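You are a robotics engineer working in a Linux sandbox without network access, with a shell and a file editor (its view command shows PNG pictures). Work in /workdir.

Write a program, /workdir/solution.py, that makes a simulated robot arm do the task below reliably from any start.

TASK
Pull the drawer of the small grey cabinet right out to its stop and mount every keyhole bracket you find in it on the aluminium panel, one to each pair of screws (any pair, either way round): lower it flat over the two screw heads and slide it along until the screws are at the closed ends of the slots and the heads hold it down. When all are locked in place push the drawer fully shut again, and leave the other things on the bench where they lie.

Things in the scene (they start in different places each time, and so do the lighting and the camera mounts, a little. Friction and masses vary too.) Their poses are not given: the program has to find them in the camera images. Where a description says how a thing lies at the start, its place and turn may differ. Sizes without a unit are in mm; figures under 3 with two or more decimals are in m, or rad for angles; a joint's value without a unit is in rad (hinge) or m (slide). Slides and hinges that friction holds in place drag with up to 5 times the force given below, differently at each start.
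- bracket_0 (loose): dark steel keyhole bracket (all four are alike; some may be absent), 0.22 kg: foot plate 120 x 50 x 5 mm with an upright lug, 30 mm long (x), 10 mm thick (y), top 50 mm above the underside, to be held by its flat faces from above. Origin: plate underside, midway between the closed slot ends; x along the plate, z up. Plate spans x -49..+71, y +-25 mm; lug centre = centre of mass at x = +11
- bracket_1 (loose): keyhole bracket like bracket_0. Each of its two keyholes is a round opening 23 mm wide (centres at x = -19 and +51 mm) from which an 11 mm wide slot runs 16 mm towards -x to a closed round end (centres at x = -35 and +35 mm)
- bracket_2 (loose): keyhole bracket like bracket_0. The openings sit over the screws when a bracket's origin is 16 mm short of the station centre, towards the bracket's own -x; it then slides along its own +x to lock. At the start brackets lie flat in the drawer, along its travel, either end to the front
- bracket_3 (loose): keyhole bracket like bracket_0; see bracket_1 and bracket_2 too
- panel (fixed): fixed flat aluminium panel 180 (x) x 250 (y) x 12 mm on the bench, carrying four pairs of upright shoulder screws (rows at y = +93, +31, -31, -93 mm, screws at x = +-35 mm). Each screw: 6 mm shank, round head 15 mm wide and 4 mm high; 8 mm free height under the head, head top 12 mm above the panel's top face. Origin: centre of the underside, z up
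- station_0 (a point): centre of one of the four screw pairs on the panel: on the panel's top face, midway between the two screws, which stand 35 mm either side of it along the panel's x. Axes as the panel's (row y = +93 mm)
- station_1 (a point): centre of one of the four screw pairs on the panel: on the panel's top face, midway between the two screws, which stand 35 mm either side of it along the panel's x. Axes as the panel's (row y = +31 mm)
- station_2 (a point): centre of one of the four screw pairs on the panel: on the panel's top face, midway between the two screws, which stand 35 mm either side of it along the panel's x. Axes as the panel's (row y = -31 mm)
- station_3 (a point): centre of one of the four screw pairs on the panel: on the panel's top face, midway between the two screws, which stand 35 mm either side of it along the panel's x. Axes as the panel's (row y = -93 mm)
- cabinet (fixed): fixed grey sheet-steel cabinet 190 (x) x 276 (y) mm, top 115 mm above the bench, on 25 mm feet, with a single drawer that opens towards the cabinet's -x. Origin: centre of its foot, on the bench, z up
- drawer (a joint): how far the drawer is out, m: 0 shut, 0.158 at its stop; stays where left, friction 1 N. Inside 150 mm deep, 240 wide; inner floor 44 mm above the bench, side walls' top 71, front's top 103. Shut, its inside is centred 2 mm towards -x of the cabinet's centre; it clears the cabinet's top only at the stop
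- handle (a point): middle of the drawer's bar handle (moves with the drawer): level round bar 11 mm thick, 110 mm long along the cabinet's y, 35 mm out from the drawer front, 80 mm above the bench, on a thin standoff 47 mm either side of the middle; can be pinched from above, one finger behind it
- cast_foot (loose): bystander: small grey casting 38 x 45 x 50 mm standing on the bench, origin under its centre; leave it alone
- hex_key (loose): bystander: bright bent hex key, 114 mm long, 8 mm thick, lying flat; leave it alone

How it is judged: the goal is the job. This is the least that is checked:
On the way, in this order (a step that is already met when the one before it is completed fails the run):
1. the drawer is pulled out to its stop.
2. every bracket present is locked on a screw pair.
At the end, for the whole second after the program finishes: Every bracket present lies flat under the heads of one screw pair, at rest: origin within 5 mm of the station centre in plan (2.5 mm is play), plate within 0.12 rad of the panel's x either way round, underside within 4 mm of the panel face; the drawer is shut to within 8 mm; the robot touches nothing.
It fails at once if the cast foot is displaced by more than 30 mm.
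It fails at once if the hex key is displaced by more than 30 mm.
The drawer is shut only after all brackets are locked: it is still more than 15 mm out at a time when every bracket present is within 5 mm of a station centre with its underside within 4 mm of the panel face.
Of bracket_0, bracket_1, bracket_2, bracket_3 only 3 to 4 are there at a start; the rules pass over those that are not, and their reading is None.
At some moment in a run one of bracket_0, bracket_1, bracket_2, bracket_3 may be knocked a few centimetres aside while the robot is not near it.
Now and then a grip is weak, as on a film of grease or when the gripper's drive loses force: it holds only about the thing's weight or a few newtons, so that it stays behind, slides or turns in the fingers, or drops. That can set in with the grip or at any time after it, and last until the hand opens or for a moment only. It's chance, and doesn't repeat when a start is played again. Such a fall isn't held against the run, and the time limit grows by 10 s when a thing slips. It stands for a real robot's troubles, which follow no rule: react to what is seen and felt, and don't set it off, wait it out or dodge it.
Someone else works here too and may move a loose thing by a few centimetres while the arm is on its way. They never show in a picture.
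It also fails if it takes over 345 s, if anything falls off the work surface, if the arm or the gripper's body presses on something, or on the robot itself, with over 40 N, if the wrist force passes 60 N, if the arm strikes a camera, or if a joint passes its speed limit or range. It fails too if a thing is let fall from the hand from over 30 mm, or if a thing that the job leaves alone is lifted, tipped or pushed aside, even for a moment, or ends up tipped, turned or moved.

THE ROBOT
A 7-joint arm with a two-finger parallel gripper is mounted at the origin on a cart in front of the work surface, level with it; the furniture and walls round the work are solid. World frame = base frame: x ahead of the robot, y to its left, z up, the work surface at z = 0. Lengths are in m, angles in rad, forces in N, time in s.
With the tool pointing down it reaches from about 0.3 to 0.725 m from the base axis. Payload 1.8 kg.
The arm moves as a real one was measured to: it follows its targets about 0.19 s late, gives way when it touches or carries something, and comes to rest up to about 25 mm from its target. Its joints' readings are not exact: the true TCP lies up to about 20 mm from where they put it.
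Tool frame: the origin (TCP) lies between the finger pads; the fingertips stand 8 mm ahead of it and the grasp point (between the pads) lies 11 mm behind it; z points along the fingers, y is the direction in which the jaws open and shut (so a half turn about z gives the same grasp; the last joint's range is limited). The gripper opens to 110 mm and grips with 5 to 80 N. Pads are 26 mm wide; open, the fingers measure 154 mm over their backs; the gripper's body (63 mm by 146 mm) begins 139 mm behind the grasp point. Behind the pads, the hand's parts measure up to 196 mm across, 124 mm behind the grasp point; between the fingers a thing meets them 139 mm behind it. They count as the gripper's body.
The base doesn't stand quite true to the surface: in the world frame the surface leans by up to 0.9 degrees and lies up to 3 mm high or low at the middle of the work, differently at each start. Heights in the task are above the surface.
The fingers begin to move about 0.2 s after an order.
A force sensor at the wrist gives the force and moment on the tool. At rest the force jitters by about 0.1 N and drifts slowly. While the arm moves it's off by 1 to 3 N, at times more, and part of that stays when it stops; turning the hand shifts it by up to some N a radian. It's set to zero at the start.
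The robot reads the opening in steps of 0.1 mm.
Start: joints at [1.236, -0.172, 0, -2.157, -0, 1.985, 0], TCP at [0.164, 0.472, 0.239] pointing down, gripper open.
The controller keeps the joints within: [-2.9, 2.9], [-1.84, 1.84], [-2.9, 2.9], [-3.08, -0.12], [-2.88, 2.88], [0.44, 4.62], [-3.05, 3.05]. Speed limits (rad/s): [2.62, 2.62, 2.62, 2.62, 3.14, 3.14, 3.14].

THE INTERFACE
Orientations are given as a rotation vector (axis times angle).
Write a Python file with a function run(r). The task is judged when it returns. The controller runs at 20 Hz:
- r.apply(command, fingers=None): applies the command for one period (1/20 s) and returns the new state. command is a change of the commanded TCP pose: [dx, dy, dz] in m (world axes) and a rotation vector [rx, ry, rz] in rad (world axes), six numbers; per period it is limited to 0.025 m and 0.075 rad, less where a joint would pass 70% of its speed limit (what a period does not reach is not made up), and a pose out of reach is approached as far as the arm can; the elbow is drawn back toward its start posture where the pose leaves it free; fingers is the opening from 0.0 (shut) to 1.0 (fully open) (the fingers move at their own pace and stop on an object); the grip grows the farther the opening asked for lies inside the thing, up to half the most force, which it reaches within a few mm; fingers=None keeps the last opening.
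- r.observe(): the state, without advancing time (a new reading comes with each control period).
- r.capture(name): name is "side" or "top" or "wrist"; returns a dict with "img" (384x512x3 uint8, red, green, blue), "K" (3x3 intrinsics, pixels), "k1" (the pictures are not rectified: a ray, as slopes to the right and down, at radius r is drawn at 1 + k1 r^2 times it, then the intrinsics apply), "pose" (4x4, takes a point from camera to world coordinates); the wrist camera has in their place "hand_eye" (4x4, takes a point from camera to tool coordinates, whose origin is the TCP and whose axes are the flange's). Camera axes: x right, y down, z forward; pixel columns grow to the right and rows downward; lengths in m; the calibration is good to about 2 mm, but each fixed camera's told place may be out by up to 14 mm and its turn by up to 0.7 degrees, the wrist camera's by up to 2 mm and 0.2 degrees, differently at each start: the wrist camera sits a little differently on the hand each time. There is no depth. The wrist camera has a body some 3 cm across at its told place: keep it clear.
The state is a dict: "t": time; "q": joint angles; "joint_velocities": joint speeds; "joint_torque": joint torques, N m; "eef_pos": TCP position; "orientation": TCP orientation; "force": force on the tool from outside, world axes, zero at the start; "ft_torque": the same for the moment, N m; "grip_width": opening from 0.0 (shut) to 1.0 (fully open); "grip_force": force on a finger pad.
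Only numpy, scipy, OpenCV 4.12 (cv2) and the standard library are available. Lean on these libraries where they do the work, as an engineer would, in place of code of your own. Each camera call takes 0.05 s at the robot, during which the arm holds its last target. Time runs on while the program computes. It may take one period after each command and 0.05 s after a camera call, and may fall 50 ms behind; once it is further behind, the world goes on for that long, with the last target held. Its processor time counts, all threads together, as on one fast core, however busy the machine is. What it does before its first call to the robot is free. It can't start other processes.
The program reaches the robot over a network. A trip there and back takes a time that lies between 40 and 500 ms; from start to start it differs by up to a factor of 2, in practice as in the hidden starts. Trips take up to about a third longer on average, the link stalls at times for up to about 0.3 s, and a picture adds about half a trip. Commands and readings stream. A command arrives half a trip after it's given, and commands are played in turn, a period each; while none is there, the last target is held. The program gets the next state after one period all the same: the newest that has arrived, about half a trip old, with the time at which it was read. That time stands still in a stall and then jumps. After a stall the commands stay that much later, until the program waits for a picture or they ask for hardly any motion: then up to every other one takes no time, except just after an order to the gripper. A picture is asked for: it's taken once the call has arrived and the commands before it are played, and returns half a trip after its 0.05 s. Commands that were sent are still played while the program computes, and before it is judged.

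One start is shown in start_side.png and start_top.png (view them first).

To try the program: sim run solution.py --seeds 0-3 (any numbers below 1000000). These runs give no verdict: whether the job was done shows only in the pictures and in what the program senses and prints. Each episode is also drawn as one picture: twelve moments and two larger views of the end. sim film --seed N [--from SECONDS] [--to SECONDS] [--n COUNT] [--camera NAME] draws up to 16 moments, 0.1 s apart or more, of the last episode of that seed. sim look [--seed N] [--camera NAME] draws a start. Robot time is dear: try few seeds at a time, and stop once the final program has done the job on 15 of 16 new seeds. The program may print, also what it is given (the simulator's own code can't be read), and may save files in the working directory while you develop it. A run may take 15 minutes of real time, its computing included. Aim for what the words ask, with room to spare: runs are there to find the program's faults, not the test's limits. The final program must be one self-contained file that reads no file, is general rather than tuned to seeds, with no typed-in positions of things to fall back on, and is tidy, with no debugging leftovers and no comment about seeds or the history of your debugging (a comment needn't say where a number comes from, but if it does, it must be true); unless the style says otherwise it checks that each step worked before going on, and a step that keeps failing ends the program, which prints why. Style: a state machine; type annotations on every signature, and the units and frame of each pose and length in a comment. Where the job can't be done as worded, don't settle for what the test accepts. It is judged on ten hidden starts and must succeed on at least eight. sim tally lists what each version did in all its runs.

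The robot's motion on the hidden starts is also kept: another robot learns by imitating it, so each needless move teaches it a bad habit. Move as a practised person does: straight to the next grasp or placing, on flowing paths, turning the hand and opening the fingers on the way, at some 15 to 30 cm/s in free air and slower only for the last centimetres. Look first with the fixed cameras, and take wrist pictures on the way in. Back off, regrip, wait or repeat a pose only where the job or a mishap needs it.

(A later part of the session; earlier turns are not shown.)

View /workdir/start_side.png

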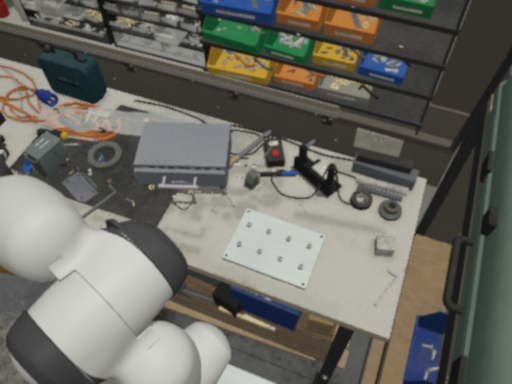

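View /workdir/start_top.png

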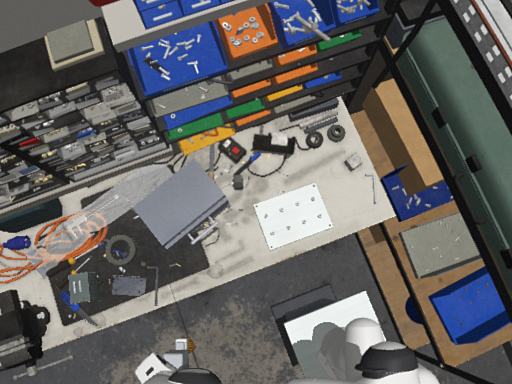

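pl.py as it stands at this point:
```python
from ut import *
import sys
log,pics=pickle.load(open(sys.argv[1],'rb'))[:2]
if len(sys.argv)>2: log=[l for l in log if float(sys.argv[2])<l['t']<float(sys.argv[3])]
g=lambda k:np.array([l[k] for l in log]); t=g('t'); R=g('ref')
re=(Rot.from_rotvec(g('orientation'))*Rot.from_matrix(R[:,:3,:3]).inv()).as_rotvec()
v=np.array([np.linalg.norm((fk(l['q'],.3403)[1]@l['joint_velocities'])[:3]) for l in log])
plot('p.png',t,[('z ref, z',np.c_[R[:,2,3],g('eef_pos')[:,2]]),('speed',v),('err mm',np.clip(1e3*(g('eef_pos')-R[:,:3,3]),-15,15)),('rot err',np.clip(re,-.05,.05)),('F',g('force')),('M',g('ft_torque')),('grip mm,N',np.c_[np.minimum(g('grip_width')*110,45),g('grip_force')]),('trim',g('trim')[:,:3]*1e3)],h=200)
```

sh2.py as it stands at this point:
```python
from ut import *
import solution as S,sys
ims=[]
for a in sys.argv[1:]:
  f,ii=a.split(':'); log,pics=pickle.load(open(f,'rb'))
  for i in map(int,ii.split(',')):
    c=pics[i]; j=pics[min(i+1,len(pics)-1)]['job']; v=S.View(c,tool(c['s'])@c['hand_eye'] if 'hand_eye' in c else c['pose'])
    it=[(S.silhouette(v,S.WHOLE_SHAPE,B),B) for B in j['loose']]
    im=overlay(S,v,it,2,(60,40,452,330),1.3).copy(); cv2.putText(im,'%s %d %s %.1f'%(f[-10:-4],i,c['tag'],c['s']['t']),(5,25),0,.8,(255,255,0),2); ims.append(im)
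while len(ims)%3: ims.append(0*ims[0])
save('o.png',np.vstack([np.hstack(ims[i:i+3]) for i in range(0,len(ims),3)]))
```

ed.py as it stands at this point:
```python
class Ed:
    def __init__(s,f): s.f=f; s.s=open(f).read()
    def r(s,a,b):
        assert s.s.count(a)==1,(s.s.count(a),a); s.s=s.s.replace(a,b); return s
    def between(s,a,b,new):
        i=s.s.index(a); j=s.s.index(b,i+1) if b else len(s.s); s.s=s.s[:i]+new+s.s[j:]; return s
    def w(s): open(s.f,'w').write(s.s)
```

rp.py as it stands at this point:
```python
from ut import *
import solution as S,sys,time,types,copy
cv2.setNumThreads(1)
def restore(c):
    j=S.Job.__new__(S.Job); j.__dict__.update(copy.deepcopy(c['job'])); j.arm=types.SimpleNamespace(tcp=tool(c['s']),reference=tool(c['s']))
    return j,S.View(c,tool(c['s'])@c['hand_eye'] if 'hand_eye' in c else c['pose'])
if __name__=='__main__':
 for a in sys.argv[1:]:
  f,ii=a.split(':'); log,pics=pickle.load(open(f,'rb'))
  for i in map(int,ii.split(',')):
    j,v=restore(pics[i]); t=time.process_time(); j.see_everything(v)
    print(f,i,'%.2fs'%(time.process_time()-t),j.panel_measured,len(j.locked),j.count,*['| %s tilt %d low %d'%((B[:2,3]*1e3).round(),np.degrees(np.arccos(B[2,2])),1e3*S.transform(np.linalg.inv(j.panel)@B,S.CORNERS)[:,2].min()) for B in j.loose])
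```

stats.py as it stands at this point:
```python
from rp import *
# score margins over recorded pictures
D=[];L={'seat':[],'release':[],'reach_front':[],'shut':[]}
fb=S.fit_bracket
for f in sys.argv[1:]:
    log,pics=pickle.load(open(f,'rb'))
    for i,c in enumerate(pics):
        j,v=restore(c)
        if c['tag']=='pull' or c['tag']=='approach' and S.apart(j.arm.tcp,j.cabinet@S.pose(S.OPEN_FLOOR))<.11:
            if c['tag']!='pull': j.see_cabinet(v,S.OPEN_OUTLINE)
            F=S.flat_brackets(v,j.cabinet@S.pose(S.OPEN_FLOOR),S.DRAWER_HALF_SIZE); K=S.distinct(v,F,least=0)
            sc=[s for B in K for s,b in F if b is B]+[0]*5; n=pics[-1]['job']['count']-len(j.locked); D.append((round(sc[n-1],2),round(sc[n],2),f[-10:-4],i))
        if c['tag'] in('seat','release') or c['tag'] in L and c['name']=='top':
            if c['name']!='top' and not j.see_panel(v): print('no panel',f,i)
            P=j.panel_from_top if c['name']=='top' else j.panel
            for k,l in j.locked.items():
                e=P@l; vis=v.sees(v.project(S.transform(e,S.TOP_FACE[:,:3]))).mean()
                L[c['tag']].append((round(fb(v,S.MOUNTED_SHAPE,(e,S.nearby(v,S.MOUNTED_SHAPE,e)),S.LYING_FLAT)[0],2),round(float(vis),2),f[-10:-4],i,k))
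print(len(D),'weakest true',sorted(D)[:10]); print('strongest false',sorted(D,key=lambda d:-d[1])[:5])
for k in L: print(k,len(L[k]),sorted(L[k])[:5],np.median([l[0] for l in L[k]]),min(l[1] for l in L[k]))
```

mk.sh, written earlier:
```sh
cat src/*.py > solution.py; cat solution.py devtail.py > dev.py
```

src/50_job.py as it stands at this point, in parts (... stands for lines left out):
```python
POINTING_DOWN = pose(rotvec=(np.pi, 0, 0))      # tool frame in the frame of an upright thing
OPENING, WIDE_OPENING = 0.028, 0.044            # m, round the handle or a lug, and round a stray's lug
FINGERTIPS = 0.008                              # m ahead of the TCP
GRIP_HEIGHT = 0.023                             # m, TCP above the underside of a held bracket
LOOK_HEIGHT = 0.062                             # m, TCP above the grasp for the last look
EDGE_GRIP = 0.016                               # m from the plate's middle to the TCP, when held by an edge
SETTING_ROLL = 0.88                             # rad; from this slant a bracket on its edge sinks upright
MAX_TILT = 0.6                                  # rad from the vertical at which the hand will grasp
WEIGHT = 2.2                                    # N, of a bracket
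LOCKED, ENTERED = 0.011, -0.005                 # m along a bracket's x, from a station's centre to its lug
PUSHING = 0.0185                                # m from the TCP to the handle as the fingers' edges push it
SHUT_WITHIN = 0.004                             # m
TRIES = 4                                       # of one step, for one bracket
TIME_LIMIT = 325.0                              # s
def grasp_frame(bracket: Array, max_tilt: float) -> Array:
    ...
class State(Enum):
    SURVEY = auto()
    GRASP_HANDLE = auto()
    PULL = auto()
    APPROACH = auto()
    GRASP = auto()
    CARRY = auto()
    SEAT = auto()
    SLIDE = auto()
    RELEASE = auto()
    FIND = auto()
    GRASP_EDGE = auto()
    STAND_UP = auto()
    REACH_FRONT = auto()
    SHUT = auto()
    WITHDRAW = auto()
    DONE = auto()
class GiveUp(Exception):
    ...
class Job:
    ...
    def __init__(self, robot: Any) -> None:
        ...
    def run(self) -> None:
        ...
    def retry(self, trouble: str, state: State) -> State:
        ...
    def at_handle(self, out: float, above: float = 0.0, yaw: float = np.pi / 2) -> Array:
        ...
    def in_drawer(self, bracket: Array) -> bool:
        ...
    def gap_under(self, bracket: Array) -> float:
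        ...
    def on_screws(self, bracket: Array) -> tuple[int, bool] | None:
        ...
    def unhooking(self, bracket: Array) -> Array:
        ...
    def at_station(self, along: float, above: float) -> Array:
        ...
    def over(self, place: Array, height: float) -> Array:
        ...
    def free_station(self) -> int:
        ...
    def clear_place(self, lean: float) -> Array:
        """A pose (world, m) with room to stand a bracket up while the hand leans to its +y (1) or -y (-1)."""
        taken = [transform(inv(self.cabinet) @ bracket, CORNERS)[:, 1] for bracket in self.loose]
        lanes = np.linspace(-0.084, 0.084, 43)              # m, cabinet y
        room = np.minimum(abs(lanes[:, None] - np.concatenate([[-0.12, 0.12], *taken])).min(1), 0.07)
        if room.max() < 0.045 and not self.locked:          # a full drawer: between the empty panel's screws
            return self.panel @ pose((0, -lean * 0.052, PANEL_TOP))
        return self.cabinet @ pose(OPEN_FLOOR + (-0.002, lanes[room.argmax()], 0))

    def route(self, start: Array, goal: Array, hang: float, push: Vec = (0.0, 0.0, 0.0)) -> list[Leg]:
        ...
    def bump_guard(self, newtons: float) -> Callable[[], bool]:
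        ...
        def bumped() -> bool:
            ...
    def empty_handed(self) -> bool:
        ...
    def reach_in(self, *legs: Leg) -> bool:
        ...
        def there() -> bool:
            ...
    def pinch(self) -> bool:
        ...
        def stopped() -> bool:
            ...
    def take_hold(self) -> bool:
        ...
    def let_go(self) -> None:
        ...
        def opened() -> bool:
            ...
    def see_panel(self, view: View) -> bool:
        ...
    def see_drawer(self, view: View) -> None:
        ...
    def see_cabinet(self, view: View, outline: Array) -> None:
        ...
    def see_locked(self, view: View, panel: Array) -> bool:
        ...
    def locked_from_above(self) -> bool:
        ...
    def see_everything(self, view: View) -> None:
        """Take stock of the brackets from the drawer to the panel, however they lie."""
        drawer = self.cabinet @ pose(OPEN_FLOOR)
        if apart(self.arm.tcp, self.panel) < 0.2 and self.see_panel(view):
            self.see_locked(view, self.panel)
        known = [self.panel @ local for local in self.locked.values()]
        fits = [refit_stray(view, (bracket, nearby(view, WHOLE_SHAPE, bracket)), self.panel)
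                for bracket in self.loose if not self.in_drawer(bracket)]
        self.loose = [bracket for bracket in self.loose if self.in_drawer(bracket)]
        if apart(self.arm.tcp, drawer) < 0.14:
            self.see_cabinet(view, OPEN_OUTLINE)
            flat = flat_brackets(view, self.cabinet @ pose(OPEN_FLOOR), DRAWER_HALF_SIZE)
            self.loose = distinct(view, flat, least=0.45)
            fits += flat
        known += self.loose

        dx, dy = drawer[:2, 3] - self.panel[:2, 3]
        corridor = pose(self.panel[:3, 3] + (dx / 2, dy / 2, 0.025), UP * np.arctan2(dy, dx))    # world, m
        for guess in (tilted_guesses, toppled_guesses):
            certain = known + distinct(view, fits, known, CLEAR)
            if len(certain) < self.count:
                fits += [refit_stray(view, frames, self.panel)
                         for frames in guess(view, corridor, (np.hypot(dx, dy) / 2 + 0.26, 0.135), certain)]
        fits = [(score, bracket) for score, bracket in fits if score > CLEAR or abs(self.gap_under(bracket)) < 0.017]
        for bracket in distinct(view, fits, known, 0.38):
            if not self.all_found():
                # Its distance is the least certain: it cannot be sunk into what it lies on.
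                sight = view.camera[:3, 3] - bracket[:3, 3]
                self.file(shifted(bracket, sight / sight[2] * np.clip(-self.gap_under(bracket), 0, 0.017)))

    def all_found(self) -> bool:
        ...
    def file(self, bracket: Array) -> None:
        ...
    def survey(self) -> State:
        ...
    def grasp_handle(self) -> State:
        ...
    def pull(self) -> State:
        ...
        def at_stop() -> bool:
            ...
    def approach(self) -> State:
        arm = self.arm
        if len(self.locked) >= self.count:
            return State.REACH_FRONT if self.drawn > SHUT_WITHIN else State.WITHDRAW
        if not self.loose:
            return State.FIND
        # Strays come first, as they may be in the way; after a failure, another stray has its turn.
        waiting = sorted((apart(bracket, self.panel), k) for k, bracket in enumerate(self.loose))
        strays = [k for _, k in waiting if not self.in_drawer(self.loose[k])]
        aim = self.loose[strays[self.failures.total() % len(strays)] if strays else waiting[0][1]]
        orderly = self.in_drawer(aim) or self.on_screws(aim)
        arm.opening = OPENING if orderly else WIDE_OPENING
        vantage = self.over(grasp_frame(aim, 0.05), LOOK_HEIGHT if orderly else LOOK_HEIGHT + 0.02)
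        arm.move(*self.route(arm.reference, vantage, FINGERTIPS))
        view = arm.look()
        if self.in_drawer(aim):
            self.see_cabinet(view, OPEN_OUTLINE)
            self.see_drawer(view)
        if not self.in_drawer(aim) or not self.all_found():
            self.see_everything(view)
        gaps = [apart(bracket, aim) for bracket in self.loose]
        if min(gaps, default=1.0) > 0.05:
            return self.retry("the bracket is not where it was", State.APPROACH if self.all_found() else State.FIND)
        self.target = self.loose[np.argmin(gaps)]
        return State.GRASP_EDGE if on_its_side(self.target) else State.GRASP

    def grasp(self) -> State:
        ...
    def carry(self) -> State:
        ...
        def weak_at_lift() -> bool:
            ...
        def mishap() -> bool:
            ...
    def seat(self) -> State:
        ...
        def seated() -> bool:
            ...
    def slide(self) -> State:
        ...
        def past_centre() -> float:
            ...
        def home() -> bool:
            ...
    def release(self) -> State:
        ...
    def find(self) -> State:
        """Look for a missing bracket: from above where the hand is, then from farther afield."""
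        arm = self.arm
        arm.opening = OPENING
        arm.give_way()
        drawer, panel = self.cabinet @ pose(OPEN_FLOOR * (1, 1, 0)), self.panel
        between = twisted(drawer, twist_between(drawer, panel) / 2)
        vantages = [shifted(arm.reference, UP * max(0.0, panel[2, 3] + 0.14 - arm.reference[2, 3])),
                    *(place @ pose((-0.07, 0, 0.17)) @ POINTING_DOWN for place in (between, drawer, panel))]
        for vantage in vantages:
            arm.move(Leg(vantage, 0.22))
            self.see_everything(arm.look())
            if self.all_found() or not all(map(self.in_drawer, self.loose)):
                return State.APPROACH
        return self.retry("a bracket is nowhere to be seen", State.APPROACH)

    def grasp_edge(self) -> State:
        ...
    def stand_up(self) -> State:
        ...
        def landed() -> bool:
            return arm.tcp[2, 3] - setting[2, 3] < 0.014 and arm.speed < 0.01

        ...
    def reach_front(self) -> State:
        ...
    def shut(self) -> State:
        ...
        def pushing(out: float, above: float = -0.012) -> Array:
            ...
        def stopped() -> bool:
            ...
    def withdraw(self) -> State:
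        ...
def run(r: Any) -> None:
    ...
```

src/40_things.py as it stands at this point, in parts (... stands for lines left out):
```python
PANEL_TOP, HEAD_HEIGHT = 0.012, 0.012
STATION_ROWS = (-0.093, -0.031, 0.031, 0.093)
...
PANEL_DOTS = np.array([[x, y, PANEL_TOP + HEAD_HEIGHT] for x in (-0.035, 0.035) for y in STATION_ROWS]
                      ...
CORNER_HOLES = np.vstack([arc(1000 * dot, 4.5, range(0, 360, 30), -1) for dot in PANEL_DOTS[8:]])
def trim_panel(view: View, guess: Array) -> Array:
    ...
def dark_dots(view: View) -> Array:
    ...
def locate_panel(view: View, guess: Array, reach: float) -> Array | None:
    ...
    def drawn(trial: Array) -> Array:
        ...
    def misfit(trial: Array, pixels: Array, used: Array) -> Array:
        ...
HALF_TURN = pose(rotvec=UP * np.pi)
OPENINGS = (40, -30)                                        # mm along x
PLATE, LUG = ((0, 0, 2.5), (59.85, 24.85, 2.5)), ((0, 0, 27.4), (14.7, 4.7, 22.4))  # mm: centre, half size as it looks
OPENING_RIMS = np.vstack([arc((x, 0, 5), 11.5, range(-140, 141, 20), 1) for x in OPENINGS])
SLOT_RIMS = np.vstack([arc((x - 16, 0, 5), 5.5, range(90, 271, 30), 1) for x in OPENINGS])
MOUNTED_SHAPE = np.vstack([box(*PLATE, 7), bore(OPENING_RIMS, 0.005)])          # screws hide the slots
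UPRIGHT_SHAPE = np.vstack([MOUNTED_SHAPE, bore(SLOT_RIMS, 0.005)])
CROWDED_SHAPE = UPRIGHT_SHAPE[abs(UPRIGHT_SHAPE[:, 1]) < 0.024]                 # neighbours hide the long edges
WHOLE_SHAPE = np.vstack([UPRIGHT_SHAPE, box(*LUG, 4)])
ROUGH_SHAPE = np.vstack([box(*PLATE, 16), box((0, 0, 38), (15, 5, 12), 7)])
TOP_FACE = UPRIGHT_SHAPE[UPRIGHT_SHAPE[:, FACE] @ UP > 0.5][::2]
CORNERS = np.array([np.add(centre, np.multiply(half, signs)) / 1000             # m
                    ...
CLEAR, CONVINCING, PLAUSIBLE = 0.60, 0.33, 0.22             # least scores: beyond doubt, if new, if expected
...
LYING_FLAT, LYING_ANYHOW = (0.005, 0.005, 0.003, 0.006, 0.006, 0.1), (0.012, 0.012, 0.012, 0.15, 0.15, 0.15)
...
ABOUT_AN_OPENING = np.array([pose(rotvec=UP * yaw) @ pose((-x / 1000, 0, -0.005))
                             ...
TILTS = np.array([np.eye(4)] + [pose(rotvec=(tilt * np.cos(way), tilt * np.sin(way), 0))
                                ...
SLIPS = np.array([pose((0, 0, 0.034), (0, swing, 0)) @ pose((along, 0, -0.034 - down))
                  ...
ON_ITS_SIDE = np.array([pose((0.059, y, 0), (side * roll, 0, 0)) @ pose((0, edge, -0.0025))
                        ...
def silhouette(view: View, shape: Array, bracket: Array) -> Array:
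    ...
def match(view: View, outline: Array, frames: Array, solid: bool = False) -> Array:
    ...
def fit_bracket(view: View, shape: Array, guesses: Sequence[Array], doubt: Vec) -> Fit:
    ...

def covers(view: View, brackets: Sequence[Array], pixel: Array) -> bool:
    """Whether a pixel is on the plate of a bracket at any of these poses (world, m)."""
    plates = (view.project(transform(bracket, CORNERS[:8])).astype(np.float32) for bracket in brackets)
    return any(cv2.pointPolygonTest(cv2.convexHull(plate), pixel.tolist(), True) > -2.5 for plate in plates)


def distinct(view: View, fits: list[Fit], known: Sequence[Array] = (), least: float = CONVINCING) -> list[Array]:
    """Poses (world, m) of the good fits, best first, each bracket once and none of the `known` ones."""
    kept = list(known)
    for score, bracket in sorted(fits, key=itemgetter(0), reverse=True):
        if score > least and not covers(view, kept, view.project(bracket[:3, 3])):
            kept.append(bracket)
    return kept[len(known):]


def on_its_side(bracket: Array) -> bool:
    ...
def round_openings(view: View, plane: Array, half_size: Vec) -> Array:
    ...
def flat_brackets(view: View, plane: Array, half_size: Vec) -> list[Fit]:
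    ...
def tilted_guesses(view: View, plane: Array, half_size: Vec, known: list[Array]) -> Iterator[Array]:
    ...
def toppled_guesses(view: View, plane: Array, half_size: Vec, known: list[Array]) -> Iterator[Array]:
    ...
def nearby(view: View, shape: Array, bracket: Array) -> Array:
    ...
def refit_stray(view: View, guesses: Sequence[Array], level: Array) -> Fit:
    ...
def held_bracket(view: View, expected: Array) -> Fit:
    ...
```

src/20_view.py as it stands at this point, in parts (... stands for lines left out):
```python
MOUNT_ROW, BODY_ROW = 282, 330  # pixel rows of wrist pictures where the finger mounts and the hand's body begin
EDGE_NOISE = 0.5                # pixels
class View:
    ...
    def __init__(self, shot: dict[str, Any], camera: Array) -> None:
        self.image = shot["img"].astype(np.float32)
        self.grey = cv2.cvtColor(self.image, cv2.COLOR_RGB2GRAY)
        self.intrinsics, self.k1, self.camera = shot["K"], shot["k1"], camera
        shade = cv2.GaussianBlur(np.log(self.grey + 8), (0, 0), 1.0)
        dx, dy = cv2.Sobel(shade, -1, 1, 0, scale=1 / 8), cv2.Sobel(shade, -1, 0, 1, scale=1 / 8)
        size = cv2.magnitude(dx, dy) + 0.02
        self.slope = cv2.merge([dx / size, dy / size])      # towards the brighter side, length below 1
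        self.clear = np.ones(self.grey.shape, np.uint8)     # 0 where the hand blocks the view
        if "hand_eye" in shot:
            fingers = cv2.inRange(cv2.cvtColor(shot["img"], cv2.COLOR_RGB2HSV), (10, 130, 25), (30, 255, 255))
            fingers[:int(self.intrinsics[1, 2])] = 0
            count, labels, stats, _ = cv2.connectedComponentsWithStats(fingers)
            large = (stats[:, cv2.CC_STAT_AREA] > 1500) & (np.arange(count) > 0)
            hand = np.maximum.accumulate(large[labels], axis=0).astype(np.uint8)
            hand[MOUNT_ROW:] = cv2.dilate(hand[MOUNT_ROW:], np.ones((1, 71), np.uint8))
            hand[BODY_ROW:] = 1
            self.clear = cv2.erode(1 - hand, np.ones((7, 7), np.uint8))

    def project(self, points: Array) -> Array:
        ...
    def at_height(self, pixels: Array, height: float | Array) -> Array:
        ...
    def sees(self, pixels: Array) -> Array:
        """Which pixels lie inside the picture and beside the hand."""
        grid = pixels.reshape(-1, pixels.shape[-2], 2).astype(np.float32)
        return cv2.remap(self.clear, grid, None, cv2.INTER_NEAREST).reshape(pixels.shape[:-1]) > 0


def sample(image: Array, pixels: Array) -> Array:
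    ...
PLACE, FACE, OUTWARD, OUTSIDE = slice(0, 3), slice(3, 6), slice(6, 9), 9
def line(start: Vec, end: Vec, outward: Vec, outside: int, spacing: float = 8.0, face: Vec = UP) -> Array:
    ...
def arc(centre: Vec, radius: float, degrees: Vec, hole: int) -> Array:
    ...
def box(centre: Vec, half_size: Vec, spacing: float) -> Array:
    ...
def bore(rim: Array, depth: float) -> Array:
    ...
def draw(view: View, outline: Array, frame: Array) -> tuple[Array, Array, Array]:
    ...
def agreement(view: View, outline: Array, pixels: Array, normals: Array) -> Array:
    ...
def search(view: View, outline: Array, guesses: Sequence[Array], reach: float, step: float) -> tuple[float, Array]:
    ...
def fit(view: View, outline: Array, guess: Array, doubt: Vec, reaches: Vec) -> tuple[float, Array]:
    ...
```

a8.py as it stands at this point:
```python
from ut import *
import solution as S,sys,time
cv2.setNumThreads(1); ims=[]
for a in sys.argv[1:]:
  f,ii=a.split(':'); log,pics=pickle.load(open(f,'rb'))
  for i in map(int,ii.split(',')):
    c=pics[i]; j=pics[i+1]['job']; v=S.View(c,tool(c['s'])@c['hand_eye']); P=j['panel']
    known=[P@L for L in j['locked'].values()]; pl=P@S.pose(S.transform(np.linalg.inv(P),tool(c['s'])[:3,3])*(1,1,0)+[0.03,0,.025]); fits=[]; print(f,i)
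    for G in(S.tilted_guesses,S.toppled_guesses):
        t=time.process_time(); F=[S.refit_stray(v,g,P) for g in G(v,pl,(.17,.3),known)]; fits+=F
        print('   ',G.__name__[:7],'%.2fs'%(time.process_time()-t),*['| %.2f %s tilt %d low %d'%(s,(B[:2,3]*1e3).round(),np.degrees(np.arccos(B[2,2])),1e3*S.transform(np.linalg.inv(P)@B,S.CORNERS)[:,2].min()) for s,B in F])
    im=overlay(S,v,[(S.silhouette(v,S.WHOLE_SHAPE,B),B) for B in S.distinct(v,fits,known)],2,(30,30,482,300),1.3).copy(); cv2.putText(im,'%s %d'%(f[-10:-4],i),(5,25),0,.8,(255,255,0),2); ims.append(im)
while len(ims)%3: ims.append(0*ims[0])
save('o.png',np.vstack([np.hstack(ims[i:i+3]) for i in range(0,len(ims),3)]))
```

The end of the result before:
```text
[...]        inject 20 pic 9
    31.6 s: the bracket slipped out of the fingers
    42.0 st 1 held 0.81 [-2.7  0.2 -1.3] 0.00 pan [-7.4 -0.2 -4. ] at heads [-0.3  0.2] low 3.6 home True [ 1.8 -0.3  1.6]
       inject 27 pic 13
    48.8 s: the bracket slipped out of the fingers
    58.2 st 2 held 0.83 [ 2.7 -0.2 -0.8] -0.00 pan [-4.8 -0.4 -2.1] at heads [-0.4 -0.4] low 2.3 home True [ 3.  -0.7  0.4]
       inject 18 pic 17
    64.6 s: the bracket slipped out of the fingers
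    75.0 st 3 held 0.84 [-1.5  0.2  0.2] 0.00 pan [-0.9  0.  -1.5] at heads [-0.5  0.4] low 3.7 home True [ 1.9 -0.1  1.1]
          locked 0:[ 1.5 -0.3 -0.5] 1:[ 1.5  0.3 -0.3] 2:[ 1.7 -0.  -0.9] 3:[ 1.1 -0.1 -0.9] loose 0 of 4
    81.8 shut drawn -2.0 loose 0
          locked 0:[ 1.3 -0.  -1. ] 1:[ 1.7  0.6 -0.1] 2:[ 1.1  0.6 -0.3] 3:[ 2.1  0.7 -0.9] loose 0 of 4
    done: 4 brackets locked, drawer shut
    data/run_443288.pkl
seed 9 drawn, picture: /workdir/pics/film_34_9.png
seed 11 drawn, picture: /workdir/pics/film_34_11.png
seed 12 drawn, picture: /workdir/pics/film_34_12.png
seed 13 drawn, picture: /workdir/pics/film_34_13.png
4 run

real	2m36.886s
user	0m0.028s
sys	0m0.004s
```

```bash
cd /workdir; cp data/run_254823.pkl keep/d254823.pkl; python3 pl.py keep/d254823.pkl 16 32; python3 sh2.py keep/d254823.pkl:6,7,8,9,10,12,13,15,16
```

View /workdir/o.png

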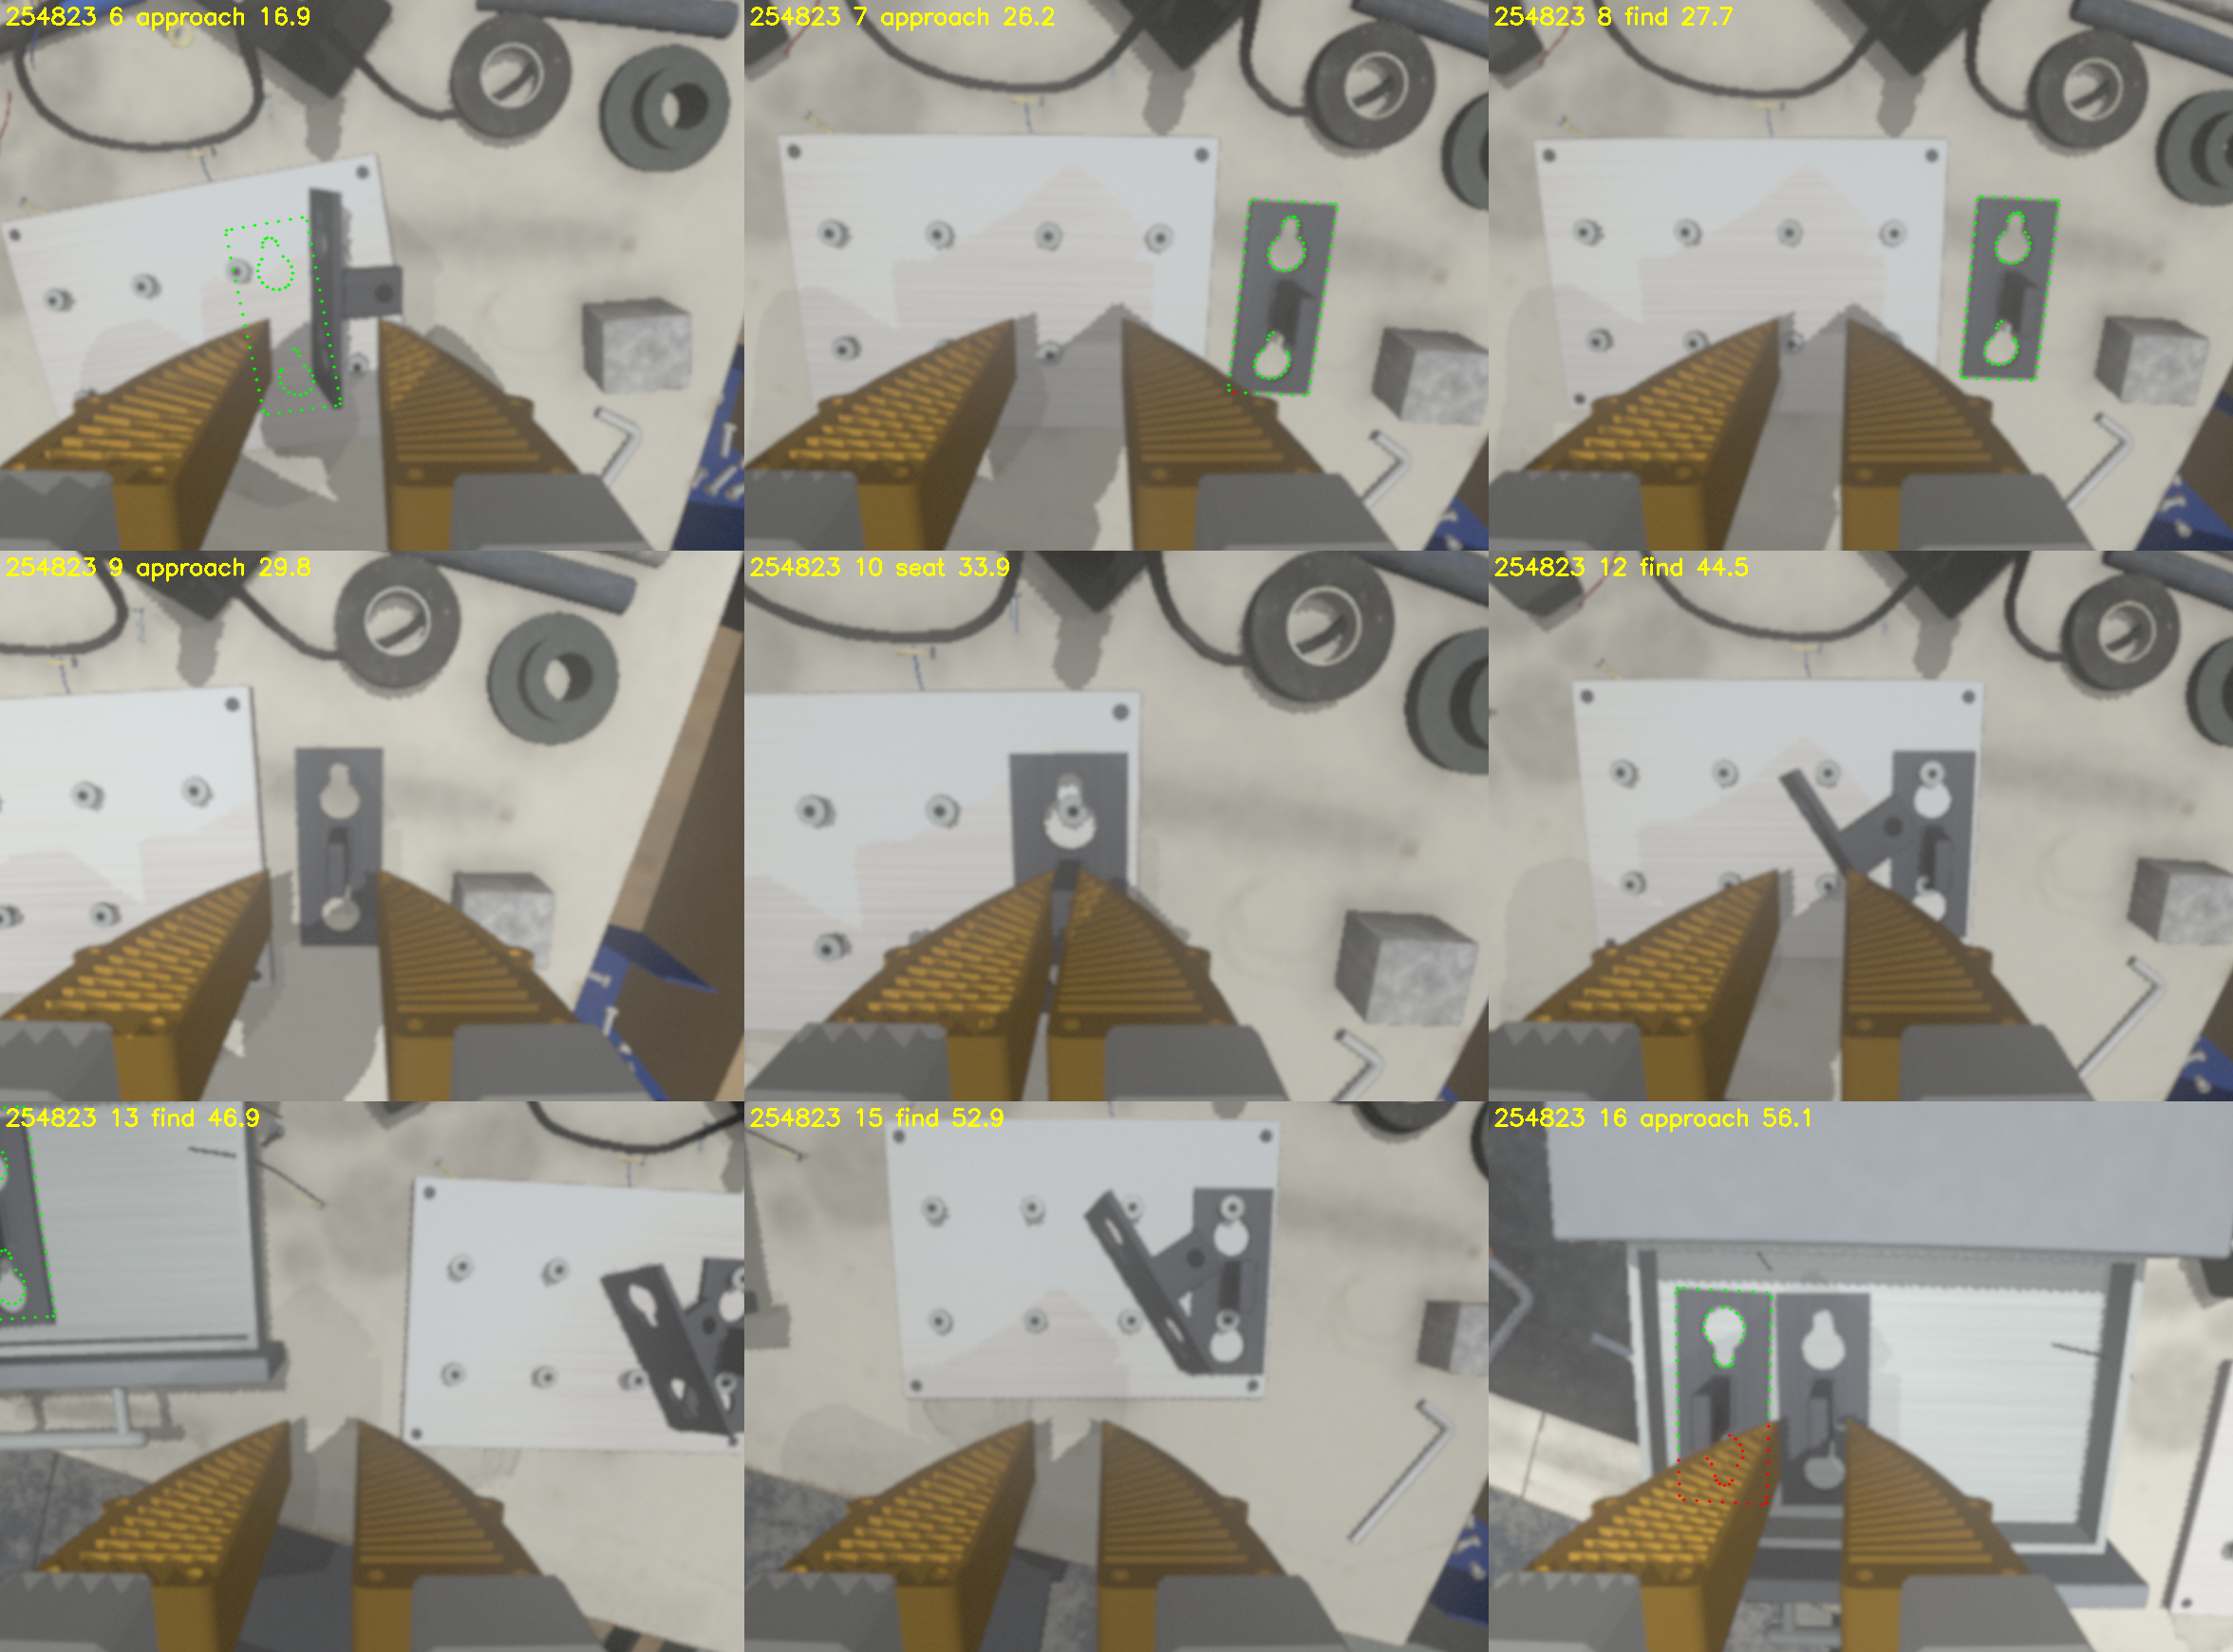

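```bash
cd /workdir; sim film --seed 9 --from 22.2 --to 24.6 --n 16 --camera wrist | tee /tmp/f; cp $(grep -o '/workdir/[^ ]*png' /tmp/f) o2.png
```

View /workdir/o2.png

View /workdir/p.png

```text
picture: /workdir/pics/part_0_9.png
```

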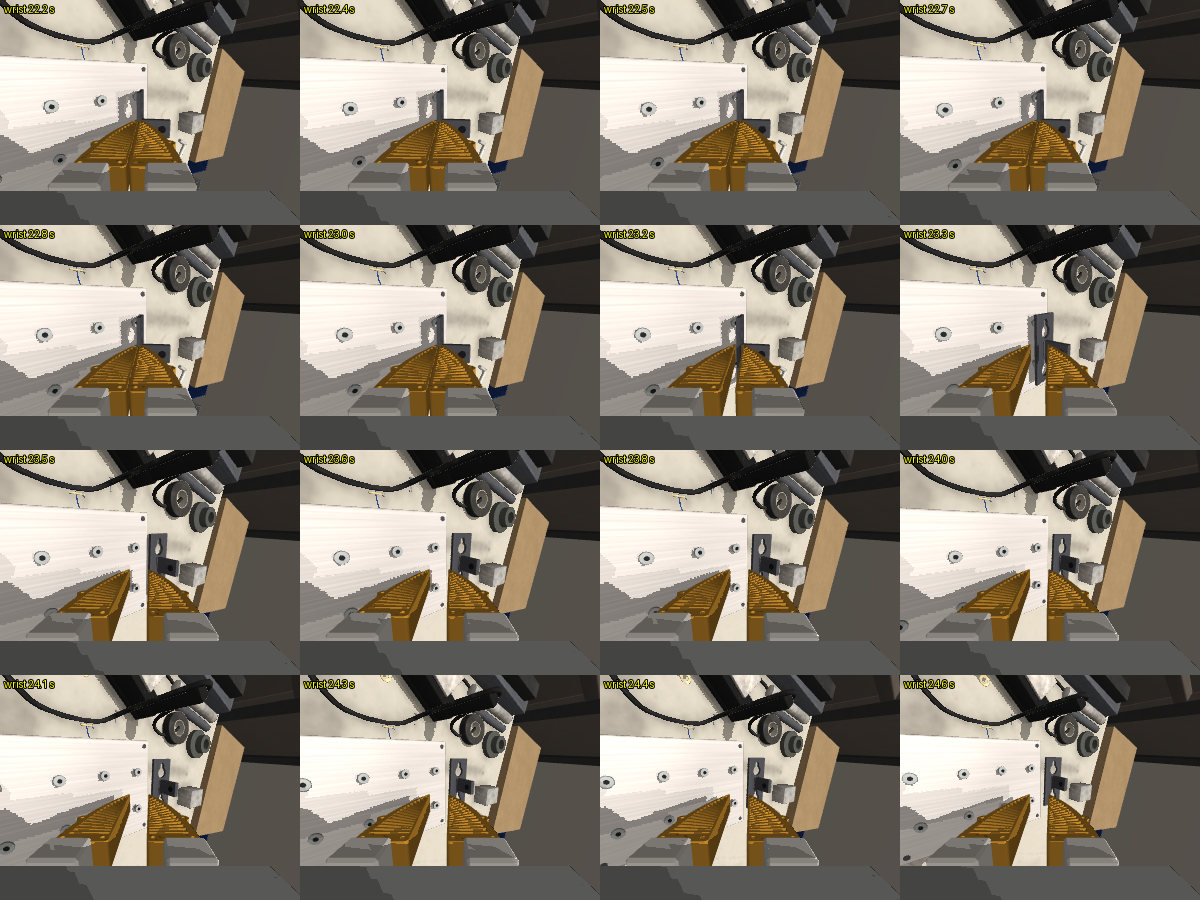

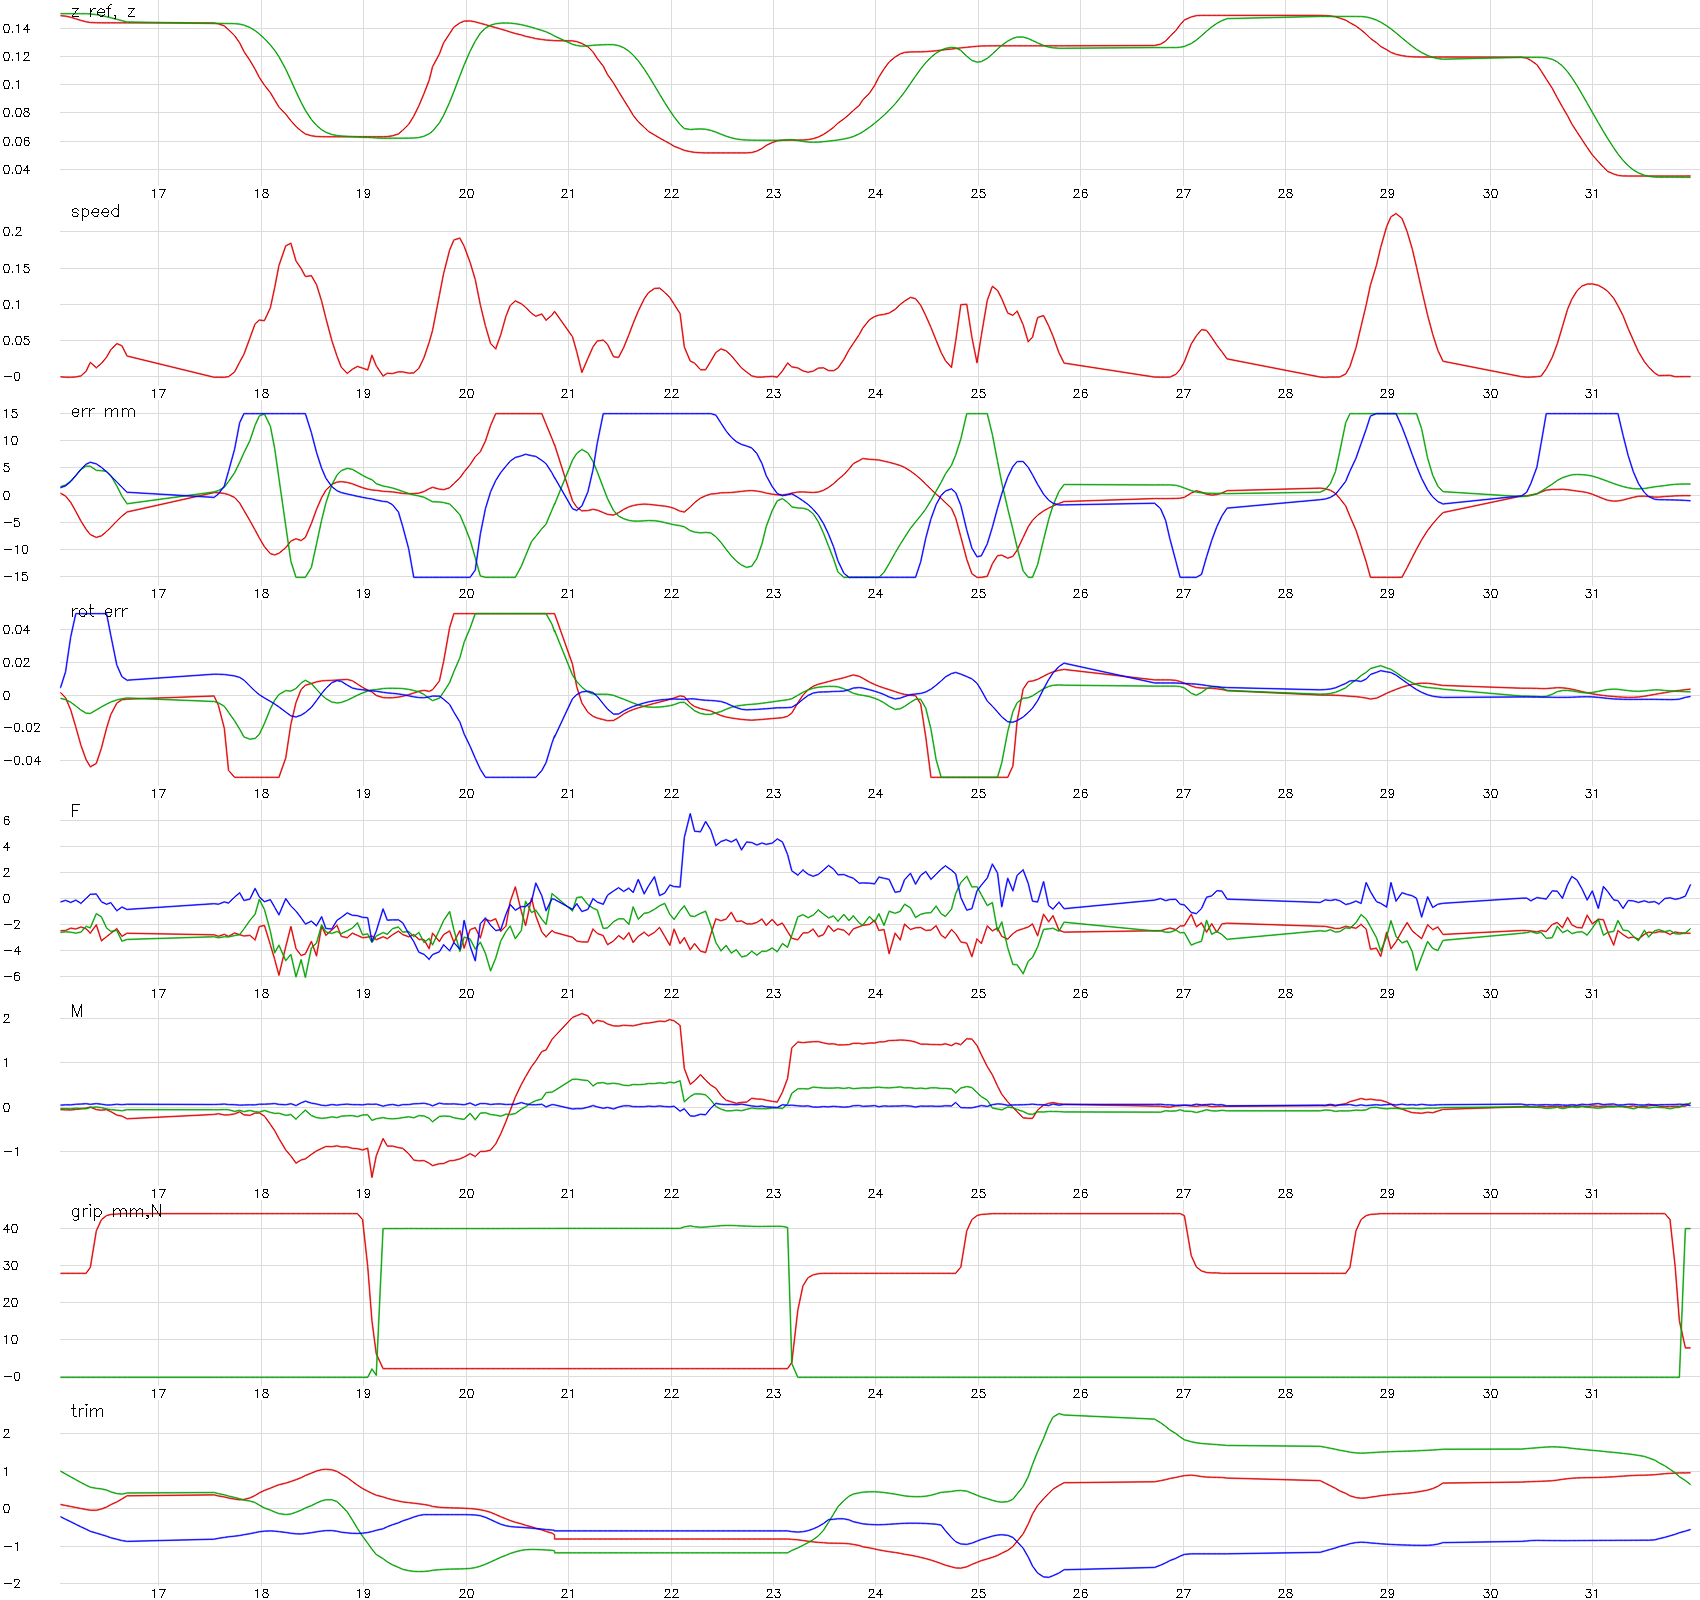

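```bash
cd /workdir; python3 - <<'E'
from ed import *
e=Ed('src/50_job.py')
e.r("-lean * 0.052","-lean * 0.037").r("< 0.014 and arm.speed","< 0.01 and arm.speed")
e.r('''        fits = [refit_stray(view, (bracket, nearby(view, WHOLE_SHAPE, bracket)), self.panel)
                for bracket in self.loose if not self.in_drawer(bracket)]
''','''        strays = [bracket for bracket in self.loose if not self.in_drawer(bracket)]
        fits: list[Fit] = []
''')
e.r('''            flat = flat_brackets(view, self.cabinet @ pose(OPEN_FLOOR), DRAWER_HALF_SIZE)
            self.loose = distinct(view, flat, least=0.45)
            fits += flat
        known += self.loose
''','''            fits = flat_brackets(view, self.cabinet @ pose(OPEN_FLOOR), DRAWER_HALF_SIZE)
            self.loose = distinct(view, fits, least=0.45)
        known += self.loose
        blank_out(view, known)
        fits += [refit_stray(view, (bracket, nearby(view, WHOLE_SHAPE, bracket)), self.panel) for bracket in strays]
''')
e.r("State.APPROACH if self.all_found() else State.FIND","State.APPROACH if self.can_go_on() else State.FIND")
e.r("if self.all_found() or not all(map(self.in_drawer, self.loose)):","if self.can_go_on():")
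e.r("    def file(",'''    def can_go_on(self) -> bool:
        """Whether no bracket is missing, or at least there is a stray to deal with."""
        return self.all_found() or not all(map(self.in_drawer, self.loose))

    def file(''')
e.w()
Ed('src/40_things.py').r("def distinct(",'''def blank_out(view: View, brackets: Sequence[Array]) -> None:
    """Mark the plates of brackets at these poses (world, m) as blocked: no other shows against them."""
    for bracket in brackets:
        plate = np.round(view.project(transform(bracket, CORNERS[:8]))).astype(np.int32)
        cv2.fillConvexPoly(view.clear, cv2.convexHull(plate), 0)


def distinct(''').w()
Ed('src/20_view.py').r("# 0 where the hand blocks the view","# 0 where the view is blocked").r("inside the picture and beside the hand","inside the picture and are not blocked").w()
E
sh mk.sh; OMP_NUM_THREADS=1 python3 rp.py keep/d254823.pkl:7,12,13,15 keep/a437206.pkl:12,15 keep/a164679.pkl:10,11,19,21 keep/c84354.pkl:11,13,14
sed -i 's/; fits=\[\]; print(f,i)/; fits=[]; print(f,i); S.blank_out(v,known)/' a8.py; python3 a8.py keep/d254823.pkl:12,13,15;  OMP_NUM_THREADS=1 python3 stats.py keep/d254823.pkl data/run_961967.pkl
```

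```text
keep/d254823.pkl 7 0.54s True 0 4 | [547. 269.] tilt 1 low 53 | [522. 322.] tilt 1 low 53 | [ 625. -219.] tilt 1 low 0
keep/d254823.pkl 12 0.56s True 1 4 | [504. 375.] tilt 0 low 51 | [524. 323.] tilt 0 low 51
keep/d254823.pkl 13 0.91s True 1 4 | [504. 375.] tilt 0 low 42 | [524. 323.] tilt 0 low 43
keep/d254823.pkl 15 0.65s True 1 4 | [504. 377.] tilt 0 low 51 | [524. 325.] tilt 0 low 50
keep/a437206.pkl 12 0.80s True 1 3 | [557.  28.] tilt 20 low 11
keep/a437206.pkl 15 0.70s True 1 3 | [556.  30.] tilt 21 low 11 | [571. -20.] tilt 65 low 11
keep/a164679.pkl 10 0.85s True 1 4 | [505. 435.] tilt 1 low 44 | [514. 377.] tilt 1 low 46 | [515. 314.] tilt 10 low 44
keep/a164679.pkl 11 1.33s True 1 4 | [503. 434.] tilt 1 low 44 | [501. 377.] tilt 1 low 44 | [525. 307.] tilt 115 low 45
keep/a164679.pkl 19 0.95s True 2 4 | [520. 308.] tilt 115 low 53
keep/a164679.pkl 21 1.22s True 2 4 | [525. 311.] tilt 115 low 52
keep/c84354.pkl 11 0.57s True 1 4 | [ 559. -133.] tilt 113 low 11
keep/c84354.pkl 13 1.27s True 1 4 | [503. 433.] tilt 0 low 58 | [520. 385.] tilt 0 low 57
keep/c84354.pkl 14 0.84s True 1 4 | [501. 428.] tilt 1 low 53 | [518. 381.] tilt 1 low 54 | [511. 472.] tilt 111 low 9
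keep/d254823.pkl 12
    tilted_ 0.16s | 0.07 [760.  38.] tilt 1 low 7
    toppled 0.92s | 0.17 [ 811. -261.] tilt 64 low -4 | 0.16 [ 817. -254.] tilt 114 low 34 | 0.19 [ 778. -269.] tilt 99 low 38
keep/d254823.pkl 13
    tilted_ 0.25s | 0.51 [519. 321.] tilt 1 low 43 | 0.63 [499. 374.] tilt 1 low 43 | 0.51 [519. 321.] tilt 1 low 43 | 0.63 [499. 374.] tilt 1 low 43
    toppled 1.19s | 0.35 [524. 314.] tilt 63 low -23 | 0.17 [617. 405.] tilt 112 low -12 | 0.15 [621. 275.] tilt 96 low -10 | 0.08 [458. 337.] tilt 78 low 19
keep/d254823.pkl 15
    tilted_ 0.15s | 0.09 [ 757. -157.] tilt 23 low 19
    toppled 0.75s | 0.60 [577. -95.] tilt 107 low 8 | 0.44 [ 808. -274.] tilt 61 low -44
10 weakest true [(0.08, 0, '254823', 16), (0.61, 0.06, '254823', 3), (0.64, 0, '254823', 4), (0.7, 0.08, '254823', 11), (0.71, 0.1, '961967', 17), (0.71, 0.12, '961967', 15), (0.72, 0, '961967', 8), (0.72, 0.12, '961967', 12), (0.74, 0, '961967', 3), (0.77, 0.08, '961967', 4)]
strongest false [(0.72, 0.12, '961967', 12), (0.71, 0.12, '961967', 15), (0.71, 0.1, '961967', 17), (0.7, 0.08, '254823', 11), (0.77, 0.08, '961967', 4)]
seat 11 [(0.55, 0.72, '254823', 19, 0), (0.55, 0.78, '254823', 17, 0), (0.59, 0.72, '254823', 18, 0), (0.6, 0.7, '254823', 20, 0), (0.61, 0.72, '254823', 21, 0)] 0.69 0.7
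release 4 [(0.7, 0.46, '961967', 21, 2), (0.77, 0.96, '961967', 21, 1), (0.78, 0.67, '961967', 21, 3), (0.81, 1.0, '961967', 21, 0)] 0.775 0.46
reach_front 4 [(0.74, 1.0, '961967', 22, 2), (0.77, 1.0, '961967', 22, 0), (0.79, 1.0, '961967', 22, 1), (0.84, 1.0, '961967', 22, 3)] 0.78 1.0
shut 4 [(0.76, 1.0, '961967', 24, 2), (0.78, 1.0, '961967', 24, 0), (0.79, 1.0, '961967', 24, 1), (0.84, 1.0, '961967', 24, 3)] 0.785 1.0
```

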